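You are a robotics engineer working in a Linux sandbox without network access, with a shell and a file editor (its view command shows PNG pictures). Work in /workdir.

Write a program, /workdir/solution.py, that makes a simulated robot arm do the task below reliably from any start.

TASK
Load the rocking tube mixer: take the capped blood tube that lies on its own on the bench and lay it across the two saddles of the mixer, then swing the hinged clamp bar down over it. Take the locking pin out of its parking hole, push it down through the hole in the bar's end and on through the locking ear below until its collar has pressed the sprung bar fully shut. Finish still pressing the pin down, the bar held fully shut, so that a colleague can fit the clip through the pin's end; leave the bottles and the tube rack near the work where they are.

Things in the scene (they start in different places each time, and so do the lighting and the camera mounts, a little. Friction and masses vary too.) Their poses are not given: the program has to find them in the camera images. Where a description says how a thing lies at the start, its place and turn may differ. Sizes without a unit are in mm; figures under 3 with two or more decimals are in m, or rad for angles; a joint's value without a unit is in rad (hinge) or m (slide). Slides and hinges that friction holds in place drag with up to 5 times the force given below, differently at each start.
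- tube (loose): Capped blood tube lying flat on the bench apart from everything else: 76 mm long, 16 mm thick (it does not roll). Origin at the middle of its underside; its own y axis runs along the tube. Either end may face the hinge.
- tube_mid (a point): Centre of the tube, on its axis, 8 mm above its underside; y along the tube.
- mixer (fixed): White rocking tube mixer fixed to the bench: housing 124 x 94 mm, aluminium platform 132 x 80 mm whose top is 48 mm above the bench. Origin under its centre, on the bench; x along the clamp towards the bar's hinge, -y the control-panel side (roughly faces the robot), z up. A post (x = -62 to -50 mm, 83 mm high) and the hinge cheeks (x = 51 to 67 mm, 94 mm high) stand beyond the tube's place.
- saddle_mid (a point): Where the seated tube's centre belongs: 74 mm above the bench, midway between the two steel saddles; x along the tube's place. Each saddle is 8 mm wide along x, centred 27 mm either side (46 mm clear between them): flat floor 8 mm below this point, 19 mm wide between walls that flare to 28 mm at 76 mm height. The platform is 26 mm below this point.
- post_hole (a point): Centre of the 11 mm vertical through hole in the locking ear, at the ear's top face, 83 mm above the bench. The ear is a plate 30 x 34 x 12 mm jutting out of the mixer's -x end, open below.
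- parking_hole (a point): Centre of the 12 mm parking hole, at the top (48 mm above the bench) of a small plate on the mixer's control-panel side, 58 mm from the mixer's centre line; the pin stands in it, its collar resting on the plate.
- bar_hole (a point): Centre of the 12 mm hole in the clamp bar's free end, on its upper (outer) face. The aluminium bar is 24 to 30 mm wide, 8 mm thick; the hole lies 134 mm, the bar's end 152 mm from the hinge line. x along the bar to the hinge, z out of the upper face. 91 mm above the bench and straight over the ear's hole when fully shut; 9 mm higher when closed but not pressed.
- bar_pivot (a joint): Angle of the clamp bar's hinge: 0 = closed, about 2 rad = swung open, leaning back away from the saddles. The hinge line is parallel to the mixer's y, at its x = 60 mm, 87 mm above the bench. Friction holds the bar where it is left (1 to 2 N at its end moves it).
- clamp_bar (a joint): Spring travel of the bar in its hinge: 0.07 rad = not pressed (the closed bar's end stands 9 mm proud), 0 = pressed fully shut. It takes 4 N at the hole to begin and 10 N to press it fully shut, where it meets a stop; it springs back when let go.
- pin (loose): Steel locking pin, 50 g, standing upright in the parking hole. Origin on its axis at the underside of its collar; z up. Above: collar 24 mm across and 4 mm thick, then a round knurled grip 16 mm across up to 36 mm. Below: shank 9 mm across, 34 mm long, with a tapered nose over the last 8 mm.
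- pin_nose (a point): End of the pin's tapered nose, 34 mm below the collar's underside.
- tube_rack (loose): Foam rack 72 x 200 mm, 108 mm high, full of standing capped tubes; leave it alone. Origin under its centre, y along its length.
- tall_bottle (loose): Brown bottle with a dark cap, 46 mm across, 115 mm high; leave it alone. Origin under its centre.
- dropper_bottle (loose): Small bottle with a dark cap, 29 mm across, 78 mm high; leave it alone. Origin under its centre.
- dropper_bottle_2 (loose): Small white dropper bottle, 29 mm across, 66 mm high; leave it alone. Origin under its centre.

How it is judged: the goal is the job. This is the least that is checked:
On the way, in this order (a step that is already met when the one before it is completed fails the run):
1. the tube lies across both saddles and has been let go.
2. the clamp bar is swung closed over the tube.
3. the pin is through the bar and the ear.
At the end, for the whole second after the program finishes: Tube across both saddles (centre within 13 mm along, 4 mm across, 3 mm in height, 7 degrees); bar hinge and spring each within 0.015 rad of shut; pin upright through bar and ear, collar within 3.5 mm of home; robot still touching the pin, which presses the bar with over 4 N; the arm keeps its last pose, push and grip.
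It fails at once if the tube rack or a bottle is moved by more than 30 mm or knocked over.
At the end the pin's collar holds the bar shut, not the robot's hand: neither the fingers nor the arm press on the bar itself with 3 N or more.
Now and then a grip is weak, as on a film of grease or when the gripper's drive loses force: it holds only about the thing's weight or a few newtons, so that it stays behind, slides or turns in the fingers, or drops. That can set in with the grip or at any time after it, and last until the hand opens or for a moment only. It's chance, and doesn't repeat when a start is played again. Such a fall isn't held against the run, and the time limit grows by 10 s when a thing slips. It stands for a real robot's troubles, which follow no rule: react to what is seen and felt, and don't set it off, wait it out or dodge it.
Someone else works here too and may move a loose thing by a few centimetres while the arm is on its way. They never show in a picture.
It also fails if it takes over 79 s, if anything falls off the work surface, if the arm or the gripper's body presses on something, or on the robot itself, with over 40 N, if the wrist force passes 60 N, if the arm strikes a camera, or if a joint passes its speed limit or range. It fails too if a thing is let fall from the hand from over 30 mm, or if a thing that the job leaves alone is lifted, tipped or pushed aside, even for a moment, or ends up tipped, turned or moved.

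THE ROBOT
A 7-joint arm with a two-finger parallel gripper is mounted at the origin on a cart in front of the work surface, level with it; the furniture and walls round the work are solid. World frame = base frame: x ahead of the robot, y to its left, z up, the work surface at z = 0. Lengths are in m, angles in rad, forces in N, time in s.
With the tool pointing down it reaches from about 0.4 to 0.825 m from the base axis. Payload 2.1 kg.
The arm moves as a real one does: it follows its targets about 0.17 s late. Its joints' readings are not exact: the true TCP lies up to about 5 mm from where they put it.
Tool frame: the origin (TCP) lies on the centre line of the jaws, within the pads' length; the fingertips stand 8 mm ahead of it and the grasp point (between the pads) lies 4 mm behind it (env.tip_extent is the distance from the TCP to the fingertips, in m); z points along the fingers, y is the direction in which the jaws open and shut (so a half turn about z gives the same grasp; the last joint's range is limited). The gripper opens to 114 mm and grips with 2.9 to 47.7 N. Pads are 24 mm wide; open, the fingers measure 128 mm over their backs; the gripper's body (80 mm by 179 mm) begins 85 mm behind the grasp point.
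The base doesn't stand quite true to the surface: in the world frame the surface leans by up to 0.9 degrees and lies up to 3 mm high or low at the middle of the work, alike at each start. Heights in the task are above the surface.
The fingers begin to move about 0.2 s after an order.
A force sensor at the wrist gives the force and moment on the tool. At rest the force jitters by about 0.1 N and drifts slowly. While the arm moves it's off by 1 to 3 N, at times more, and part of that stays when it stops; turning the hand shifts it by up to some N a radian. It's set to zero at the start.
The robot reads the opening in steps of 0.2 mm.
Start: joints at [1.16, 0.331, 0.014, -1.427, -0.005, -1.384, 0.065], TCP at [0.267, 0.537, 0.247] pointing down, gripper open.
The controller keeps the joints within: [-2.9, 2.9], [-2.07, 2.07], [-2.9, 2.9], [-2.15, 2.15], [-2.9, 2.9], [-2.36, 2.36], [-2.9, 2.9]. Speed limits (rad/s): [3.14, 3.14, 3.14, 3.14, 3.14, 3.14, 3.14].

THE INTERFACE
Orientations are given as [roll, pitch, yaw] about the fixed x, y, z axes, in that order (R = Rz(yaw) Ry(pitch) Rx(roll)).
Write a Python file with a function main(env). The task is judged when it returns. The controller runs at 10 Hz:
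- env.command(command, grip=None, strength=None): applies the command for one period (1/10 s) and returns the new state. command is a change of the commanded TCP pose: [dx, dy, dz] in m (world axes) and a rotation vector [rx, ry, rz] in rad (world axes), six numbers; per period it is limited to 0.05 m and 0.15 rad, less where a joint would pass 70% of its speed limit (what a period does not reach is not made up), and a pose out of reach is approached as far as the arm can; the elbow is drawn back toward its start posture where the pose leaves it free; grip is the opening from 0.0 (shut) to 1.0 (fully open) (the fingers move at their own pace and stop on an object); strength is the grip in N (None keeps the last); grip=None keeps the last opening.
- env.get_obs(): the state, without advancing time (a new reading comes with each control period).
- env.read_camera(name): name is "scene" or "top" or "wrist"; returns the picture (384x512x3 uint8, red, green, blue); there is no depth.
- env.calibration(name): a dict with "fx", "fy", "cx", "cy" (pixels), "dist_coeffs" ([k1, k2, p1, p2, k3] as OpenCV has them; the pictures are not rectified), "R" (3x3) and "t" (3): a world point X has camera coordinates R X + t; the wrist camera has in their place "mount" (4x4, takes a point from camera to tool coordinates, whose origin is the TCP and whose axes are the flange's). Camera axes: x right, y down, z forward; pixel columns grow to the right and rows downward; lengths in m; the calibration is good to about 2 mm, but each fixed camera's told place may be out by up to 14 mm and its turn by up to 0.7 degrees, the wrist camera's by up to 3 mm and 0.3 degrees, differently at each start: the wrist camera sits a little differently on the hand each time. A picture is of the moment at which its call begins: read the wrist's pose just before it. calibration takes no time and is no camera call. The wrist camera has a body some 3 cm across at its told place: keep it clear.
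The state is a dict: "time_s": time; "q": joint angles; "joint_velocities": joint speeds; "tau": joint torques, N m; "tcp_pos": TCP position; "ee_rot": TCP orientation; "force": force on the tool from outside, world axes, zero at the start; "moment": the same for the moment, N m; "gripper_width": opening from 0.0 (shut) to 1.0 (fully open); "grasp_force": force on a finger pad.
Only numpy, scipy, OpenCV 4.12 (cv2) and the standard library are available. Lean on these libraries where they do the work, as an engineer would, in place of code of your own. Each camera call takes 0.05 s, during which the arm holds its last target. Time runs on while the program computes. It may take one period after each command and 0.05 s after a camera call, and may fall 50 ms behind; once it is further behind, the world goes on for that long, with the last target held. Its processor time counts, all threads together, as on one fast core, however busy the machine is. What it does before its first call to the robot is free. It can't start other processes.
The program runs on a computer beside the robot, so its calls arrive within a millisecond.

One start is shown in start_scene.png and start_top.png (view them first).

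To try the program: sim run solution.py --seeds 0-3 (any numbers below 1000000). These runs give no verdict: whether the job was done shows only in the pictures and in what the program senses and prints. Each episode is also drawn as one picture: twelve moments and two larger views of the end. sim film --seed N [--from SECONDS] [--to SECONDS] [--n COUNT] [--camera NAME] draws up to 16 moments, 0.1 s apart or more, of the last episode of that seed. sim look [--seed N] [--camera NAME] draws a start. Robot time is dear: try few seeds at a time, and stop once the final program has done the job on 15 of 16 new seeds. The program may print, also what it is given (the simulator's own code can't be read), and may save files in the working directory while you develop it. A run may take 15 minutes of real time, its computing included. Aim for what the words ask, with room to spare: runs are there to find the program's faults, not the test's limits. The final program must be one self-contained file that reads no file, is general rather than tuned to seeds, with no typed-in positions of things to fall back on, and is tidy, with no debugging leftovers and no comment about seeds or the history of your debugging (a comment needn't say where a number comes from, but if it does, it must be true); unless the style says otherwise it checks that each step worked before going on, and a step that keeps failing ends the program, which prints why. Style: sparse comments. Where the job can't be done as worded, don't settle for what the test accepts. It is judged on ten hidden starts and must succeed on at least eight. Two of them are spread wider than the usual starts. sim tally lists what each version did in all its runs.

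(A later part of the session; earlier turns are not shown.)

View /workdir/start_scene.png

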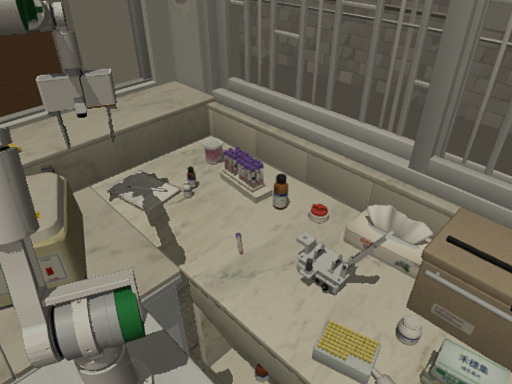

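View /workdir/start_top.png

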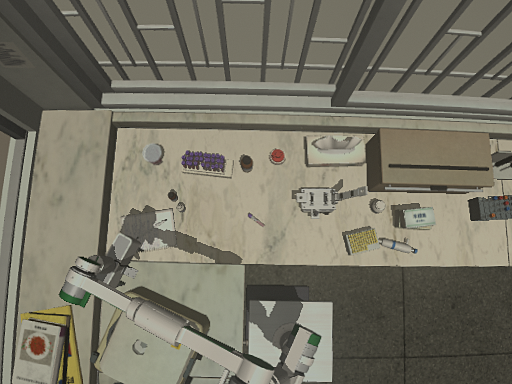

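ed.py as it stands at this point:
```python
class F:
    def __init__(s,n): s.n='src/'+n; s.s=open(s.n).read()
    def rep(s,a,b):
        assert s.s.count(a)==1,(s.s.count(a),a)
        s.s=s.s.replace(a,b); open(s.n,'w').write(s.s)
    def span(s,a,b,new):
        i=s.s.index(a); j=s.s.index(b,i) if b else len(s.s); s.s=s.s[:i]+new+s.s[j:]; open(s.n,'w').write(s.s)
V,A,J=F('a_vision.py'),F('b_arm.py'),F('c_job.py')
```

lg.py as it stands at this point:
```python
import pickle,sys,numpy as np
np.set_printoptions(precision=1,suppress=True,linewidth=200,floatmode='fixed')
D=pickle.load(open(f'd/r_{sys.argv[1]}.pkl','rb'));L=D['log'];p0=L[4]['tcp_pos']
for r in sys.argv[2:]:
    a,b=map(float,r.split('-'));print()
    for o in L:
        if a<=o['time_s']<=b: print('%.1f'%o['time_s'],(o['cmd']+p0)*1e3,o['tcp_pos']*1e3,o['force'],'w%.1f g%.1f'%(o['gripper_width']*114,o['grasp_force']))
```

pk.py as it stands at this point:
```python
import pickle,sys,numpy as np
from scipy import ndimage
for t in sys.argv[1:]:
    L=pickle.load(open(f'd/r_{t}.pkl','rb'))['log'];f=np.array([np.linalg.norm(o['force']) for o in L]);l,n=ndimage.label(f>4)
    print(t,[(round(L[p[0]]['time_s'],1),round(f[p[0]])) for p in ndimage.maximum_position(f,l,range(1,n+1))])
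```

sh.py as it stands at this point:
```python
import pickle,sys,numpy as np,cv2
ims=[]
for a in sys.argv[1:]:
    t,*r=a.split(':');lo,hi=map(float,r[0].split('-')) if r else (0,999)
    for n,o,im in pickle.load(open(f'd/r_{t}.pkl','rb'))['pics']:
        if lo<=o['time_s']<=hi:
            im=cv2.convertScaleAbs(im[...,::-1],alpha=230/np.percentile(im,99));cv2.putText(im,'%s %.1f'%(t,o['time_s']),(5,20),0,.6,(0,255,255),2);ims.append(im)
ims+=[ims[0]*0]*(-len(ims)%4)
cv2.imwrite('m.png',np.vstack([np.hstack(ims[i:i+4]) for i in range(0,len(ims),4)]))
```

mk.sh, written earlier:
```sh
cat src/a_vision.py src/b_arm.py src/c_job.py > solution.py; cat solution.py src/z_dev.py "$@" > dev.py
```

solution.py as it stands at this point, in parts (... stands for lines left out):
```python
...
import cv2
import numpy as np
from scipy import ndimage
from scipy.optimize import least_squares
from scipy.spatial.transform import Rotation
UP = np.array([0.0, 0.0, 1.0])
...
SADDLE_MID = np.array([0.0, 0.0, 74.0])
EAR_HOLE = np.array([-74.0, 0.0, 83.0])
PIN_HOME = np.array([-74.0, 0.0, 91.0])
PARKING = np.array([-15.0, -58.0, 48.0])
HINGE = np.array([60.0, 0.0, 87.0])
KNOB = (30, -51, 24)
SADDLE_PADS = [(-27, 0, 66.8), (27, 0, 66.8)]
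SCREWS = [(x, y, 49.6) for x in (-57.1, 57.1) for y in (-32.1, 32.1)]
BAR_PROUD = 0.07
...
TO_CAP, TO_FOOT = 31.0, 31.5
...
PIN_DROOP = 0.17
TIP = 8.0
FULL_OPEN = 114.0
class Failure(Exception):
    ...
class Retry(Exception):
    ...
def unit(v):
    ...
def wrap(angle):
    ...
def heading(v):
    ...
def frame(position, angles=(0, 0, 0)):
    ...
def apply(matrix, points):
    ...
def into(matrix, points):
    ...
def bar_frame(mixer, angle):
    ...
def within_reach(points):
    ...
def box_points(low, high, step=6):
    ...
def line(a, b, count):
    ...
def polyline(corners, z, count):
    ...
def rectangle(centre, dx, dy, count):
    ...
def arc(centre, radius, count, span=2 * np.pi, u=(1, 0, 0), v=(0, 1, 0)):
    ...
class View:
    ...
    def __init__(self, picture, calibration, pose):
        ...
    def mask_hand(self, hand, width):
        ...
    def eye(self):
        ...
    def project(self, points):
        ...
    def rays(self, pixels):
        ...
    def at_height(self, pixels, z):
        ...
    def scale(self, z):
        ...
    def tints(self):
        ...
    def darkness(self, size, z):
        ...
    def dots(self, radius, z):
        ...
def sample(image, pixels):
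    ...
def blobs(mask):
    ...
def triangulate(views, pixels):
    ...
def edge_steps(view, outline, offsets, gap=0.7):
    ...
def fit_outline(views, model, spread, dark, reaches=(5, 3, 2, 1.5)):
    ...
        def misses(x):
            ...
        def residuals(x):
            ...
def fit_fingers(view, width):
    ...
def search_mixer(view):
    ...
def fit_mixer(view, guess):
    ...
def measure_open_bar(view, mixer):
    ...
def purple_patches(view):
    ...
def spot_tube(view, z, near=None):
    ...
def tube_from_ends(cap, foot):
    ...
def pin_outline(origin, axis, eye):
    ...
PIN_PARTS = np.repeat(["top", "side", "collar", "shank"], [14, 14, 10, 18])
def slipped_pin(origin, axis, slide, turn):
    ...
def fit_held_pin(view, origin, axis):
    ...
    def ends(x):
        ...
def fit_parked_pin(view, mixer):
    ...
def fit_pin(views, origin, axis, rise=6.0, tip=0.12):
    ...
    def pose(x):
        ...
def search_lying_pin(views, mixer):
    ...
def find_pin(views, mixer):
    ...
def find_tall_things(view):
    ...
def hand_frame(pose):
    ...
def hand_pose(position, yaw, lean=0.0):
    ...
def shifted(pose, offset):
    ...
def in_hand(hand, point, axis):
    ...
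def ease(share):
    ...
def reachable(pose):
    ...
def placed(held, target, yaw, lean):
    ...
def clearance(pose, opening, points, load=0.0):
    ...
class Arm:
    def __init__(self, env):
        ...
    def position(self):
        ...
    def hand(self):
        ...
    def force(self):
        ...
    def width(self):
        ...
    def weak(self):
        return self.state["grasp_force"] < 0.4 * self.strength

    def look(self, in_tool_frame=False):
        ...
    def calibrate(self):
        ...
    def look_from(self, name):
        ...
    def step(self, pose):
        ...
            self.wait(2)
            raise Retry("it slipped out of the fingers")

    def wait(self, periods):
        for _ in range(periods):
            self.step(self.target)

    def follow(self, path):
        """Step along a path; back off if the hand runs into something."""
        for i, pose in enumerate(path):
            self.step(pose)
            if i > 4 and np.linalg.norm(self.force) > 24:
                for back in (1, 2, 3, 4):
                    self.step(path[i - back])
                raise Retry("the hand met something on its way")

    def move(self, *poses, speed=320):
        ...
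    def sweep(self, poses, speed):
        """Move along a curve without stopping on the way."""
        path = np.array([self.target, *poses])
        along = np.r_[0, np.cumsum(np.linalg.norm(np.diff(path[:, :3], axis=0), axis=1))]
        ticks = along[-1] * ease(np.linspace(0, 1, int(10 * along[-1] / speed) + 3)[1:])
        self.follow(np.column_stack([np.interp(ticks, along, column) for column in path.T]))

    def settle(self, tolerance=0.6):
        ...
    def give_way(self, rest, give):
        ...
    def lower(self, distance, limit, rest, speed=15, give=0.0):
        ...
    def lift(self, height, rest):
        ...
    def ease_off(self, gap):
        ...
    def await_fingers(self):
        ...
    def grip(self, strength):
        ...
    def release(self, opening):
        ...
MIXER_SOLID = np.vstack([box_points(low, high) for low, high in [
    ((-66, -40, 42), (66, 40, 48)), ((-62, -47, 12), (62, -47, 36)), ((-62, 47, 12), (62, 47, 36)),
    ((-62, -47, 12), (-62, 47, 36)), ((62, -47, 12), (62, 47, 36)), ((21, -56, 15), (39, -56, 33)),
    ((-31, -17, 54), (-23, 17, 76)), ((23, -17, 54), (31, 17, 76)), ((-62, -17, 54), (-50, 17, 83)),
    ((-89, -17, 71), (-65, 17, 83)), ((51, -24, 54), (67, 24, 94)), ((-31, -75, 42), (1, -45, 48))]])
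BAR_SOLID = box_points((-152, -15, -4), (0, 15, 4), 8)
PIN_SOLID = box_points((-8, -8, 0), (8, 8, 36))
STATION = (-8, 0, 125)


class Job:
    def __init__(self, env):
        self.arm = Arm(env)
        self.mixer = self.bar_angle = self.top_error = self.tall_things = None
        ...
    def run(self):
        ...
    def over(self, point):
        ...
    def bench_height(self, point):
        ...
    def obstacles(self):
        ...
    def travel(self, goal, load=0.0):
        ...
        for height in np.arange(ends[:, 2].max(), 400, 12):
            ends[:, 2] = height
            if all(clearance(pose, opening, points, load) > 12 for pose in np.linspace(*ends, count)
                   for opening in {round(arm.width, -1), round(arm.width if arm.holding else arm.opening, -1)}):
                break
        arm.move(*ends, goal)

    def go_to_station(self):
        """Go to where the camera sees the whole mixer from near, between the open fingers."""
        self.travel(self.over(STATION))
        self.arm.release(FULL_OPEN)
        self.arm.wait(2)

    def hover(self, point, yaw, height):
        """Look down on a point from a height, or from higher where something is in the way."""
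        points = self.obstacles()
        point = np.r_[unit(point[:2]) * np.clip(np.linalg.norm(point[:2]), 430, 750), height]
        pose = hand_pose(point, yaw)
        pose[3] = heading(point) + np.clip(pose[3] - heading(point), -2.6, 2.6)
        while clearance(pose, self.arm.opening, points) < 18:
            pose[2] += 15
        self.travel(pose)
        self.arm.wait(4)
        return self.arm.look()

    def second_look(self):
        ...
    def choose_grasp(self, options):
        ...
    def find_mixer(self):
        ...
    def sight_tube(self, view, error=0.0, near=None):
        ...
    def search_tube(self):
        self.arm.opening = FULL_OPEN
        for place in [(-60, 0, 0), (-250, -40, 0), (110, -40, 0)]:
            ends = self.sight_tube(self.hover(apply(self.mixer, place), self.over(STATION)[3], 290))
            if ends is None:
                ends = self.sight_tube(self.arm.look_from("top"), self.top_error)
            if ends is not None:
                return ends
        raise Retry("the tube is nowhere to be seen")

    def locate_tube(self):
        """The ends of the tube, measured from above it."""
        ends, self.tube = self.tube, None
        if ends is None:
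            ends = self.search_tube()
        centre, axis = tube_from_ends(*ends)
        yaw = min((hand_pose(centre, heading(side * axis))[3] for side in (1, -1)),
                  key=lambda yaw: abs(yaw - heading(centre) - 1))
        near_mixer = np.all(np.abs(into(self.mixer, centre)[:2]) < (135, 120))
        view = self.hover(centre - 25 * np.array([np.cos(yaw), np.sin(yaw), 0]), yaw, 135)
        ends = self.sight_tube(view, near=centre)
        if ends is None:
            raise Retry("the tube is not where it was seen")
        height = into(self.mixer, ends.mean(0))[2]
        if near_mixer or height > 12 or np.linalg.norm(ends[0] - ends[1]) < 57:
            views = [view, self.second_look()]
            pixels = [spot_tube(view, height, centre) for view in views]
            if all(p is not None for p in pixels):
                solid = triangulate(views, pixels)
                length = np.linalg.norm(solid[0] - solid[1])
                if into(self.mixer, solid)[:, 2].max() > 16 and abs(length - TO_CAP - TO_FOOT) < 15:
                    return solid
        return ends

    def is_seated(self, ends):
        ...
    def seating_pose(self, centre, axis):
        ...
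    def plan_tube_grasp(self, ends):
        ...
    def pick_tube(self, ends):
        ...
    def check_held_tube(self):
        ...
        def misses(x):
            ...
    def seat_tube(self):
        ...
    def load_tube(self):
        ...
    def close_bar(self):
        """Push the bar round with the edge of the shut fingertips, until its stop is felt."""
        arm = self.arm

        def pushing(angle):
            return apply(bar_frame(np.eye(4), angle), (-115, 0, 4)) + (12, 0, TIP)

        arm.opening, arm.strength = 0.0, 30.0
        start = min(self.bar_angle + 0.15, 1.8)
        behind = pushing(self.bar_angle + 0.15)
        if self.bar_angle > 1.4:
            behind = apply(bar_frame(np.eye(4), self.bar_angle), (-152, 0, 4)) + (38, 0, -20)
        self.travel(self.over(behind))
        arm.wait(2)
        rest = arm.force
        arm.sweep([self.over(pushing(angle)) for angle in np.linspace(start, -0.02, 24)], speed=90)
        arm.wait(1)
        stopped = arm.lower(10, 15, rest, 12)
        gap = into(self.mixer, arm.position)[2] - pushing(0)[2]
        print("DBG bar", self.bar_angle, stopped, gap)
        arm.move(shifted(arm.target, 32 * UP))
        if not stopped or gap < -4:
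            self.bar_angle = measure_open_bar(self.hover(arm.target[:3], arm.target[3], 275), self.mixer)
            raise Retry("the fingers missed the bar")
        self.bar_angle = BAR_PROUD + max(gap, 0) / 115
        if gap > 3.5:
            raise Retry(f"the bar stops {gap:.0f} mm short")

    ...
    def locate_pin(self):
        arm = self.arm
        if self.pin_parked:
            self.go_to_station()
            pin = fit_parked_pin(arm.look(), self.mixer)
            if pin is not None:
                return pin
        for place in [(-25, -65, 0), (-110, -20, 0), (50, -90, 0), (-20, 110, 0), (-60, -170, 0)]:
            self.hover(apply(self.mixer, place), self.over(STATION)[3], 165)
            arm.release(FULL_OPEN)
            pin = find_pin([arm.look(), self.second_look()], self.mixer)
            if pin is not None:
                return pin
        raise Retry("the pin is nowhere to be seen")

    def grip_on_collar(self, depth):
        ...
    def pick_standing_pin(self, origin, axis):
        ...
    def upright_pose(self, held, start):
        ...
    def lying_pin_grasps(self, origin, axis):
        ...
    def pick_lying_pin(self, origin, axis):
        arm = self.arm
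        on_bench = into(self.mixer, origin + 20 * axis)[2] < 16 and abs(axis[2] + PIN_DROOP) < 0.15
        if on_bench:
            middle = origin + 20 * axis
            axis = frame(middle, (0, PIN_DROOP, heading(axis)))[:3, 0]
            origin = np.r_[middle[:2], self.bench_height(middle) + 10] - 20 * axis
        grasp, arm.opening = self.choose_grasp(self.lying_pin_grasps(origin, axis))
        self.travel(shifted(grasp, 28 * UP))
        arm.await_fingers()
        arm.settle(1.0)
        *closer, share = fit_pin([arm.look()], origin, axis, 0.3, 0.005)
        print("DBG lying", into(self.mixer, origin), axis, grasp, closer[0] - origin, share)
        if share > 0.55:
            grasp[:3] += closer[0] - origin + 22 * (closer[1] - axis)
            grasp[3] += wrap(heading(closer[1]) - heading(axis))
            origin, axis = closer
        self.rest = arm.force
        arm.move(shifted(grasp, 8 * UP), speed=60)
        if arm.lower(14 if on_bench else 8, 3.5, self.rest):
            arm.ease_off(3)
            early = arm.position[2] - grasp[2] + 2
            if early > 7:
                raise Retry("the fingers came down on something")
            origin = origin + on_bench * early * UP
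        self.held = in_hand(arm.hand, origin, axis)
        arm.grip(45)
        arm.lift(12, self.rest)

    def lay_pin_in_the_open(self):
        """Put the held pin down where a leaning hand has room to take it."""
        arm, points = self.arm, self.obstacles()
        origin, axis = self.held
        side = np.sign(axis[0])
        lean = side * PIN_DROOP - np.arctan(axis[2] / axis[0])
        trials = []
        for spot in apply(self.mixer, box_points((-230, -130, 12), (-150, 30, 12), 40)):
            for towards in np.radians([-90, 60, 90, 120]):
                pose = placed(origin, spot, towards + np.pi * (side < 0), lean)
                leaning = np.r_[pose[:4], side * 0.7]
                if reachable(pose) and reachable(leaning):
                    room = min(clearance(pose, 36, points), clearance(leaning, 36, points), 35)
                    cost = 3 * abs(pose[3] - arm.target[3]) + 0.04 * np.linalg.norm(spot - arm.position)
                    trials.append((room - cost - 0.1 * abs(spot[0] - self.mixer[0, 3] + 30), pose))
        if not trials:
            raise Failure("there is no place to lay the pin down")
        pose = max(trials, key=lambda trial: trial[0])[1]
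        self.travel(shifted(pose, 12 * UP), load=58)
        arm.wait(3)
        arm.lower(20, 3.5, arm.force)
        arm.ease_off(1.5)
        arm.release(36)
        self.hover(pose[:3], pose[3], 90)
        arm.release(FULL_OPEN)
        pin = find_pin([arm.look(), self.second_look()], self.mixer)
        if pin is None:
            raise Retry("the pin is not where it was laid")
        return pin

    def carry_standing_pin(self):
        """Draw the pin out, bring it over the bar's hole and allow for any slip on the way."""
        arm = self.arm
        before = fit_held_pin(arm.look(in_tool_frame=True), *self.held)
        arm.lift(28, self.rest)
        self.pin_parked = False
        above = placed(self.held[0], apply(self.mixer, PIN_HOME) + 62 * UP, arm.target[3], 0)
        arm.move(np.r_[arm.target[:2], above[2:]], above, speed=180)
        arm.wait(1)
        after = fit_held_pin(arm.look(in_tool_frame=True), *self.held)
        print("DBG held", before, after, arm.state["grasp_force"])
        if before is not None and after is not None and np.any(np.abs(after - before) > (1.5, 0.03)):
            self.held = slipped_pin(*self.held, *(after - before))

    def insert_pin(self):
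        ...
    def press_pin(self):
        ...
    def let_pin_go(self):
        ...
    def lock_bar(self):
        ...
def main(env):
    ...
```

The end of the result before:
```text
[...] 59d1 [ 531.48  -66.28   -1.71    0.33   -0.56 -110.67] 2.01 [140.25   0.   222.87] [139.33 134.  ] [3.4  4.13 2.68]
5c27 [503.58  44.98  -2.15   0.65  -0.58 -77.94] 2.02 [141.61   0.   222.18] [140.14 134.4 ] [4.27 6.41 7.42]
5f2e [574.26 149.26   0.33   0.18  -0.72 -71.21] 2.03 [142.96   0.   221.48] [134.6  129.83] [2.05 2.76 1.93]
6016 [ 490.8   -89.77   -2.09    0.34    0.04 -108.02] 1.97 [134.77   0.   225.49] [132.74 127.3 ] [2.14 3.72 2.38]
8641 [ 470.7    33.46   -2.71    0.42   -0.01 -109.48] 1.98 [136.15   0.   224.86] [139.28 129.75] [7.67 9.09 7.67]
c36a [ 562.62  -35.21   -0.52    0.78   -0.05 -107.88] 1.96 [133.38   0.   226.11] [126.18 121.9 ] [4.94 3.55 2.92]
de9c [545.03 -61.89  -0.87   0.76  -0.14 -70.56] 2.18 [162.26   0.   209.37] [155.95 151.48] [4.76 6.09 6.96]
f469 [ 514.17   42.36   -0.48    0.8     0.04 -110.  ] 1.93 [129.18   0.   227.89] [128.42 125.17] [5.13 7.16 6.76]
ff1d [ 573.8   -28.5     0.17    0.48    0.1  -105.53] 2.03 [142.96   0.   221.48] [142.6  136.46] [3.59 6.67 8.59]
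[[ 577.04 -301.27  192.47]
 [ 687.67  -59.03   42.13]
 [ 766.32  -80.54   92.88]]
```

```bash
cd /workdir; python3 - <<'E'
from ed import *
J.span("        arm.opening, arm.strength = 0.0, 30.0","        arm.wait(1)\n        stopped",'''        arm.opening, arm.strength = 0.0, 30.0
        behind = pushing(self.bar_angle + 0.12)
        if self.bar_angle > 1.55:
            # Catch only the tip of the open bar: tall things may stand right behind it.
            behind = apply(bar_frame(np.eye(4), self.bar_angle), (-152, 0, 4)) + (21, 0, TIP - 9)
        self.travel(self.over(behind + 14 * UP))
        arm.await_fingers()
        arm.wait(2)
        rest = arm.force
        if arm.lower(14, 4, rest, 25):
            arm.ease_off(3)
        angles = np.linspace(min(self.bar_angle, 1.7), -0.02, 24)
        arm.sweep([self.over(pushing(angle)) for angle in angles], speed=90)
''')
J.rep('''        if not stopped or gap < -4:
            self.bar_angle = measure_open_bar(self.hover(arm.target[:3], arm.target[3], 275), self.mixer)
''','''        if gap < -5:
            self.open_up()
            self.bar_angle = measure_open_bar(self.hover(arm.target[:3], arm.target[3], 275), self.mixer)
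''')
J.rep('''        if gap > 3.5:
            raise Retry(f"the bar stops {gap:.0f} mm short")''','''        if gap > 4 or not stopped:
            raise Retry("the bar did not reach its stop")''')
J.rep("STATION = (-8, 0, 125)","STATION = (-8, -8, 138)")
J.rep('''    def go_to_station(self):''','''    def open_up(self, opening=FULL_OPEN):
        """Rise above the mixer and the bottles, then start to open the fingers."""
        if self.arm.target[2] < 130:
            self.arm.move(np.r_[self.arm.target[:2], 135, self.arm.target[3:]])
        self.arm.opening = opening

    def go_to_station(self):''')
J.rep('''        self.travel(self.over(STATION))
        self.arm.release(FULL_OPEN)
        self.arm.wait(2)''','''        self.open_up()
        self.travel(self.over(STATION))
        self.arm.wait(4)
        self.arm.await_fingers()''')
J.rep('''        self.arm.wait(4)
        return self.arm.look()''','''        self.arm.wait(4)
        self.arm.await_fingers()
        return self.arm.look()''')
J.rep("        self.arm.opening = FULL_OPEN\n        for place","        self.open_up()\n        for place")
J.rep("        view = self.hover(centre - 25","        self.open_up(60.0)\n        view = self.hover(centre - 25")
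J.rep('''            self.hover(apply(self.mixer, place), self.over(STATION)[3], 165)
            arm.release(FULL_OPEN)
            pin = find_pin([arm.look(), self.second_look()], self.mixer)
''','''            self.open_up()
            view = self.hover(apply(self.mixer, place), self.over(STATION)[3], 165)
            pin = find_pin([view, self.second_look()], self.mixer)
''')
J.rep('''        self.hover(pose[:3], pose[3], 90)
        arm.release(FULL_OPEN)
        pin = find_pin([arm.look(), self.second_look()], self.mixer)
''','''        pin = find_pin([self.hover(pose[:3], pose[3], 100), self.second_look()], self.mixer)
''')
J.rep("if share > 0.55:","if share > 0.7:")
A.rep("< 0.4 * self.strength","< 0.6 * self.strength")
A.span("    def follow","    def move",'''    def follow(self, path, bump=9):
        """Step along a path; back off if the force rises by more than bump."""
        forces = []
        for i, pose in enumerate(path):
            self.step(pose)
            forces.append(np.linalg.norm(self.force))
            if i > 3 and forces[-1] > min(forces[-10:]) + bump:
                for earlier in path[max(i - 6, 0):i][::-1]:
                    self.step(earlier)
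                raise Retry("the hand met something on its way")

''')
A.rep("for column in path.T]))","for column in path.T]), bump=22)")
E
cat > h_tube.py <<'E'
def hooks():
    ins=Job.seat_tube; st=Arm.step; S=dict(job=None,done=False,n=None)
    def insert(self,*a):
        if not S['done']:
            S['done']=True; S['job']=self; S['d']=[35,60,90,125,190][int(abs(self.arm.env.calibration('top')['t'][0])*1e6)%5]; print('HOOK drop at',S['d'])
        return ins(self,*a)
    def step(self,pose):
        if S['job'] and np.linalg.norm(pose[:2]-S['job'].mixer[:2,3])<S['d']: S['job']=None; S['n']=3; self.opening=17.5
        elif S['n']:
            S['n']-=1
            if not S['n']: self.opening=0
        st(self,pose)
    Job.seat_tube=insert; Arm.step=step
    lt=Job.locate_tube
    def loc(self):
        e=lt(self); print('HOOK tube at',into(self.mixer,e)); return e
    Job.locate_tube=loc
E
sh mk.sh h_tube.py; sim run dev.py --seeds 13,16-19
```

```text
seed 13: ran (61.37 s, 0.22 s of it while the program computed)
  peaks (forces smoothed over 0.04 s; joint_speed as a share of its limit): {'wrist_N': 23.0, 'joint_speed': 0.48}; upsets: ['tube was moved 32 mm at 1.5 s']
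  printed:
    tag 05e2
    5.1 find mixer: done
    7.1 HOOK tube at [[-437.18  -64.17    7.87] [-377.18  -80.97    8.14]]
    12.2 load tube: the grip went weak
    13.9 HOOK tube at [[-440.71  -61.71    7.87] [-381.25  -78.72    8.14]]
    18.5 load tube: the grip went weak
    20.2 HOOK tube at [[-443.46  -59.59    7.87] [-383.84  -76.64    8.14]]
    24.1 HOOK drop at 125
    26.5 load tube: it slipped out of the fingers
    30.5 HOOK tube at [[-114.56  -16.33    8.08] [-176.74   -7.89    7.92]]
    37.2 DBG tube in hand -1.2261861655697175 -0.05084282581351111 14.843896424167694 25.709083378314972
    40.9 DBG seated [[ 32.93  -0.43  74.03] [-31.32  -0.67  73.99]]
    40.9 load tube: done
    47.2 DBG bar 2.1200000000000006 True 0.7026106923687081
    47.7 close bar: done
    49.3 DBG pin [-15.05 -58.18  48.  ] [-0.01 -0.    1.  ]
    52.7 DBG collar True -0.1674125568993361
    55.2 DBG held [-2.51 -0.05] [-2.4  -0.05] 51.325559571851045
    58.0 DBG insert False 13.495139679450844 [-0.12 -0.17 -0.02]
    60.1 pressing with 23 N, -0.3 mm from the expected height
    60.1 lock bar: done
seed 16: ran (48.98 s, 0.07 s of it while the program computed)
  peaks (forces smoothed over 0.04 s; joint_speed as a share of its limit): {'wrist_N': 20.62, 'joint_speed': 0.5}; upsets: ['tube was moved 20 mm at 3.5 s']
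  printed:
    tag 5056
    4.4 find mixer: done
    6.5 HOOK tube at [[-200.67  135.01    7.54] [-189.57   73.81    8.47]]
    10.6 HOOK drop at 125
    12.7 load tube: it slipped out of the fingers
    18.1 HOOK tube at [[-142.84   42.28    7.68] [-107.36   -8.36    8.33]]
    24.9 DBG tube in hand 4.674725368742148 -0.05288700516847249 15.539704069050556 29.992740154266357
    28.3 DBG seated [[-31.89  -1.15  74.17] [ 30.85  -1.01  73.87]]
    28.3 load tube: done
    34.5 DBG bar 2.1400000000000006 True 0.7578610971278721
    35.0 close bar: done
    36.6 DBG pin [-15.01 -58.18  48.  ] [-0.02  0.01  1.  ]
    40.2 DBG collar True -0.14907784192718054
    42.7 DBG held [-0.59 -0.04] [-0.59 -0.04] 47.341889056842774
    45.7 DBG insert False 13.45610057166931 [ 0.54 -0.8   0.15]
    47.7 pressing with 21 N, +0.2 mm from the expected height
    47.7 lock bar: done
seed 17: ran (49.66 s, 0.16 s of it while the program computed)
  peaks (forces smoothed over 0.04 s; joint_speed as a share of its limit): {'wrist_N': 21.23, 'joint_speed': 0.46}
  printed:
    tag 5cd9
    5.0 find mixer: done
    6.6 HOOK tube at [[ -91.58 -182.92    8.19] [-140.68 -144.79    7.81]]
    10.2 HOOK drop at 125
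    12.1 load tube: it slipped out of the fingers
    18.2 HOOK tube at [[ -56.52 -101.47    8.32] [ -76.56  -42.5     7.68]]
    25.5 DBG tube in hand -3.02220486057623 -0.020727691449088263 14.843896424167694 25.56156724691391
    29.2 DBG seated [[ 32.1    0.43  73.97] [-31.53  -0.18  74.03]]
    29.2 load tube: done
    35.4 DBG bar 2.1600000000000006 True 1.6530943049803142
    35.9 close bar: done
    37.5 DBG pin [-15.24 -58.21  48.  ] [-0.01  0.    1.  ]
    41.0 DBG collar True -1.1118874245765582
    43.5 DBG held [-0.1  -0.04] [ 0.11 -0.04] 42.6405936840456
    46.3 DBG insert False 13.497180976835779 [ 0.47 -0.22  0.18]
    48.4 pressing with 21 N, +0.9 mm from the expected height
    48.4 lock bar: done
seed 18: ran (39.57 s, 0.17 s of it while the program computed)
  peaks (forces smoothed over 0.04 s; joint_speed as a share of its limit): {'wrist_N': 21.33, 'joint_speed': 0.43}; upsets: ['tube was moved 35 mm at 5.1 s']
  printed:
    tag d411
    4.6 find mixer: done
    6.2 HOOK tube at [[-163.46 -100.      7.89] [-219.62  -72.79    8.11]]
    10.0 HOOK drop at 35
    12.3 load tube: it slipped out of the fingers
    17.9 HOOK tube at [[ 23.67  -1.39  78.02] [-37.44  -1.8   75.43]]
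    19.0 DBG seated [[ 26.47  -1.5   73.81] [-37.33  -1.54  74.29]]
    19.0 load tube: done
    25.2 DBG bar 2.0600000000000005 True 0.7572032088470166
    25.7 close bar: done
    27.3 DBG pin [-14.9  -58.19  48.  ] [-0.01  0.01  1.  ]
    30.9 DBG collar True -0.1833267174747064
    33.4 DBG held [-1.96 -0.06] [-1.9  -0.05] 49.290132746100426
    36.2 DBG insert False 13.456261503492541 [-0.03  0.12 -0.09]
    38.3 pressing with 21 N, +0.1 mm from the expected height
    38.3 lock bar: done
seed 19: ran (50.65 s, 0.25 s of it while the program computed)
  peaks (forces smoothed over 0.04 s; joint_speed as a share of its limit): {'wrist_N': 21.25, 'joint_speed': 0.42}
  printed:
    tag 1cf2
    5.5 find mixer: done
    7.5 HOOK tube at [[-385.47 -266.74    8.  ] [-337.54 -227.04    8.  ]]
    11.3 HOOK drop at 90
    14.0 load tube: it slipped out of the fingers
    20.1 HOOK tube at [[ -69.3  -122.79    8.14] [ -36.15  -70.46    7.86]]
    26.9 DBG tube in hand 6.229357828860999 0.33118931443778393 14.843896424167694 29.96794044971466
    30.3 DBG seated [[-27.29  -0.56  73.75] [ 36.47  -0.28  74.35]]
    30.3 load tube: done
    36.4 DBG bar 2.0300000000000002 True 1.2741877539909297
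    36.9 close bar: done
    38.5 DBG pin [-14.99 -59.41  48.02] [-0.01 -0.01  1.  ]
    41.8 DBG collar True -0.7642342131381099
    44.2 DBG held [-1.05 -0.05] [-0.97 -0.04] 43.136332802823745
    47.2 DBG insert False 13.586635592748735 [-0.19  0.02 -0.08]
    49.4 pressing with 21 N, +0.3 mm from the expected height
    49.4 lock bar: done
seed 13 drawn, picture: /workdir/pics/film_24_13.png
seed 16 drawn, picture: /workdir/pics/film_24_16.png
seed 17 drawn, picture: /workdir/pics/film_24_17.png
seed 18 drawn, picture: /workdir/pics/film_24_18.png
seed 19 drawn, picture: /workdir/pics/film_24_19.png
5 run
```

```bash
cd /workdir; python3 lg.py 05e2 10.2-12.2 17.0-18.0 23.2-24.6; python3 lg.py 1cf2 22.9-25;python3 lg.py 5cd9 21.7-23.2; python3 pk.py 05e2 5056 5cd9 d411 1cf2; python3 sh.py 1cf2:21-31 5056:19-29 5cd9:19-26
```

View /workdir/m.png

```text

10.3 [408.7 280.9   7.7] [409.0 279.4  10.3] [ 0.4 -0.0  0.3] w36.0 g0.0
10.4 [408.7 280.9   6.3] [409.0 279.4   8.8] [ 0.3 -0.2  0.3] w36.0 g0.0
10.5 [408.7 280.9   4.8] [409.0 279.4   7.7] [0.0 0.0 2.6] w36.0 g0.7
10.6 [408.7 280.9   3.3] [409.0 279.4   7.5] [-0.7 -0.0 11.7] w36.0 g5.7
10.7 [408.7 280.9  10.8] [409.0 279.3   7.4] [-1.0 -0.4 13.3] w36.0 g6.6
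10.8 [408.7 280.9  10.8] [409.0 279.3   7.6] [ 0.5 -0.6  4.8] w36.0 g2.4
10.9 [408.7 280.9  10.8] [408.5 278.7   7.7] [1.8 0.5 0.5] w36.0 g0.2
11.0 [408.7 280.9  10.8] [406.6 277.5   7.9] [0.1 0.2 0.1] w27.6 g0.0
11.1 [408.7 280.9  10.8] [406.6 277.5   8.5] [0.2 0.3 1.8] w14.8 g19.7
11.2 [408.7 280.9  10.8] [407.7 278.4   9.2] [ 0.3 -0.1 -0.4] w14.8 g29.9
11.3 [408.7 280.9  13.4] [408.2 278.8  10.0] [ 0.4 -0.1 -0.1] w14.8 g24.0
11.4 [408.7 280.9  17.6] [408.4 279.0  11.9] [ 0.5 -0.2 -0.3] w15.1 g14.4
11.5 [408.7 280.9  14.2] [408.9 279.3  14.9] [0.3 0.0 0.2] w15.1 g14.3
11.6 [408.7 280.9  10.8] [409.0 279.4  15.5] [-0.1 -0.1 -0.5] w15.1 g14.3
11.7 [408.7 280.9  10.8] [409.5 279.9  15.1] [ 0.3 -0.5 -0.5] w15.1 g14.3
11.8 [408.7 280.9  10.8] [410.8 280.9  14.0] [ 0.5  0.1 -0.1] w15.1 g14.3
11.9 [408.7 280.9  10.8] [410.4 280.6  13.1] [ 0.3 -0.1 -0.1] w15.1 g14.3
12.0 [408.7 280.9  10.8] [410.5 280.6  12.5] [ 0.5 -0.3 -0.1] w15.1 g14.3
12.1 [408.7 280.9  10.8] [410.0 280.2  11.9] [ 0.3 -0.3 -0.0] w22.7 g0.0
12.2 [408.7 280.9  10.8] [409.6 279.8  11.5] [ 0.5 -0.1  0.0] w25.5 g0.0

17.1 [410.4 284.7  10.9] [410.6 283.2   7.7] [-0.0 -0.0  5.1] w36.0 g2.6
17.2 [410.4 284.7  10.9] [410.0 282.5   7.8] [0.5 0.3 0.7] w36.0 g0.0
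17.3 [410.4 284.7  10.9] [409.3 281.1   8.2] [0.2 0.1 0.0] w27.6 g0.0
17.4 [410.4 284.7  10.9] [409.7 281.5   8.8] [0.7 0.4 1.6] w14.8 g18.6
17.5 [410.4 284.7  10.9] [409.6 281.4   9.3] [ 0.1 -0.2  0.0] w14.8 g30.0
17.6 [410.4 284.7  13.5] [409.8 281.6   9.9] [ 0.3 -0.0 -0.1] w14.8 g22.5
17.7 [410.4 284.7  17.7] [410.1 282.1  11.8] [ 0.2  0.0 -0.3] w15.1 g10.3
17.8 [410.4 284.7  14.3] [410.4 282.7  14.9] [ 0.5 -0.4 -0.1] w15.1 g10.2
17.9 [410.4 284.7  10.9] [410.5 283.0  15.5] [-0.0 -0.4 -0.3] w15.1 g10.2
18.0 [410.4 284.7  10.9] [411.1 283.5  15.2] [ 0.1 -0.1 -0.1] w15.1 g10.2

23.3 [412.0 287.4  10.9] [412.3 285.9   7.6] [-1.2 -0.5 13.3] w36.0 g6.6
23.4 [412.0 287.4  10.9] [412.3 286.0   7.7] [ 0.2 -0.5  5.0] w36.0 g2.5
23.5 [412.0 287.4  10.9] [411.7 285.8   7.8] [0.2 0.5 1.9] w36.0 g1.2
23.6 [412.0 287.4  10.9] [410.8 284.8   8.1] [ 0.8 -0.3 -0.3] w27.6 g0.0
23.7 [412.0 287.4  10.9] [410.7 285.0   8.7] [ 0.1 -0.1  1.3] w14.8 g19.1
23.8 [412.0 287.4  10.9] [410.8 285.0   9.3] [ 0.3  0.1 -0.4] w14.8 g30.0
23.9 [412.0 287.4  13.5] [410.9 285.0   9.8] [ 0.1 -0.3 -0.6] w14.8 g30.0
24.0 [412.0 287.4  17.7] [411.4 285.2  11.7] [ 0.2 -0.2 -0.5] w14.8 g30.0
24.1 [412.0 287.4  22.9] [411.8 285.4  15.2] [ 0.6 -0.1 -0.8] w14.8 g30.0
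24.2 [412.0 287.4  27.6] [412.3 285.8  21.5] [ 0.1 -0.1 -0.4] w14.8 g30.0
24.3 [412.0 287.4  40.0] [412.0 285.7  25.4] [ 0.5  0.0 -0.7] w14.8 g30.0
24.4 [412.0 287.4  57.6] [411.8 285.6  33.9] [ 0.3 -0.3 -0.7] w14.8 g30.0
24.5 [412.0 287.4  78.1] [412.1 285.8  47.9] [ 0.1 -0.5 -0.7] w14.8 g30.0

22.9 [480.0 -33.0   6.4] [480.3 -34.5   8.9] [ 0.2 -0.1  0.0] w36.0 g0.0
23.0 [480.0 -33.0   4.9] [480.2 -34.6   7.6] [-0.4  0.4  5.1] w36.0 g2.9
23.1 [480.0 -33.0  11.3] [480.3 -34.7   7.5] [-1.6  0.9  8.7] w36.0 g4.2
23.2 [480.0 -33.0  11.3] [480.2 -34.7   7.6] [-0.1  0.9  2.4] w36.0 g1.2
23.3 [480.0 -33.0  11.3] [479.9 -35.5   8.0] [ 0.3 -0.1  0.2] w36.0 g0.0
23.4 [480.0 -33.0  11.3] [478.3 -36.2   8.7] [-0.1  0.1 -0.1] w27.6 g0.0
23.5 [480.0 -33.0  11.3] [478.4 -36.2   9.3] [-0.1  0.1  0.7] w14.8 g16.1
23.6 [480.0 -33.0  11.3] [478.9 -35.7  10.1] [-0.1 -0.2 -0.6] w14.8 g30.0
23.7 [480.0 -33.0  13.9] [479.6 -35.2  10.8] [-0.1 -0.2 -0.5] w14.8 g30.0
23.8 [480.0 -33.0  18.1] [479.8 -34.8  12.5] [-0.2 -0.2 -0.3] w14.8 g30.0
23.9 [480.0 -33.0  23.3] [480.0 -34.6  15.8] [ 0.3 -0.1 -0.5] w14.8 g30.0
24.0 [480.0 -33.0  28.0] [480.2 -34.4  20.3] [-0.0  0.2 -0.3] w14.8 g30.0
24.1 [480.0 -33.0  40.4] [480.2 -34.3  25.4] [ 0.2 -0.5 -0.7] w14.8 g30.0
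24.2 [480.0 -33.0  58.0] [480.0 -34.4  34.2] [ 0.1 -0.0 -0.9] w14.8 g30.0
24.3 [480.0 -33.0  78.4] [478.2 -33.5  46.0] [ 1.6  1.1 -9.7] w14.8 g30.0
24.4 [480.0 -33.0  99.2] [478.4 -32.2  65.3] [ 0.1 -0.7 -0.3] w14.8 g30.0
24.5 [480.1 -33.1 117.8] [480.5 -34.7  86.0] [-0.1 -0.0 -0.6] w14.8 g30.0
24.6 [482.9 -35.5 131.8] [480.7 -35.1 105.4] [-0.3  0.1 -0.9] w14.8 g30.0
24.7 [488.9 -40.7 138.8] [481.0 -34.7 121.9] [ 0.7  1.1 -0.7] w14.8 g30.0
24.8 [497.4 -48.1 139.1] [484.7 -38.1 133.0] [ 0.4  0.0 -0.1] w14.8 g30.0
24.9 [507.5 -56.9 139.1] [491.7 -43.2 139.6] [-0.2  0.0  0.0] w14.8 g30.0
25.0 [518.7 -66.6 139.1] [500.3 -50.6 141.5] [-0.3 -0.1  0.5] w14.8 g30.0

21.7 [519.3 183.7  12.5] [518.2 181.6  11.0] [ 0.4 -0.1 -0.2] w14.8 g30.0
21.8 [519.3 183.7  15.1] [518.2 181.6  11.6] [ 0.4 -0.1 -0.4] w14.8 g30.0
21.9 [519.3 183.7  19.3] [518.1 181.6  13.2] [ 0.1  0.1 -0.4] w14.8 g25.6
22.0 [519.3 183.7  24.5] [518.7 181.8  16.7] [ 0.2 -0.1 -0.5] w14.8 g25.6
22.1 [519.3 183.7  29.2] [519.1 182.0  21.4] [ 0.5 -0.2 -0.2] w14.8 g25.6
22.2 [519.3 183.7  41.6] [519.2 182.0  26.5] [ 0.6  0.1 -0.4] w14.8 g25.6
22.3 [519.3 183.7  59.2] [519.1 182.0  35.3] [ 0.0 -0.2 -0.6] w14.8 g25.6
22.4 [519.3 183.7  79.6] [519.4 182.1  49.4] [-0.1 -0.3 -0.3] w14.8 g25.6
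22.5 [519.3 183.7 100.4] [519.7 182.2  67.5] [-0.0 -1.1  0.2] w14.8 g25.6
22.6 [519.3 183.7 119.0] [520.0 182.3  87.3] [ 0.9  0.0 -0.8] w14.8 g25.6
22.7 [520.6 182.0 132.9] [520.2 182.3 106.7] [ 0.3 -0.4 -0.2] w14.8 g25.6
22.8 [523.4 178.3 139.8] [520.7 181.9 123.1] [0.7 0.2 0.1] w14.8 g25.6
22.9 [527.5 172.9 140.2] [522.2 180.9 134.1] [-0.5  0.3  0.1] w14.8 g25.6
23.0 [532.6 166.3 140.2] [525.3 176.3 139.0] [0.5 0.3 0.3] w14.8 g25.6
23.1 [538.4 158.7 140.2] [529.3 170.6 141.0] [-0.3  0.1 -0.4] w14.8 g25.6
05e2 [(10.7, 13), (17.0, 13), (23.3, 13), (33.4, 9), (39.1, 8), (44.5, 7), (47.3, 19), (52.7, 11), (59.9, 23)]
5056 [(9.8, 8), (20.9, 8), (26.4, 9), (34.6, 20), (40.2, 12), (47.5, 21)]
5cd9 [(9.4, 9), (21.2, 9), (27.2, 9), (35.5, 18), (41.0, 7), (48.3, 21)]
d411 [(9.2, 12), (22.5, 8), (24.1, 4), (25.3, 19), (30.9, 7), (38.1, 21)]
1cf2 [(10.5, 9), (23.1, 9), (24.3, 10), (28.4, 11), (33.8, 9), (35.1, 4), (36.5, 19), (41.8, 6), (42.4, 5), (49.4, 21)]
```

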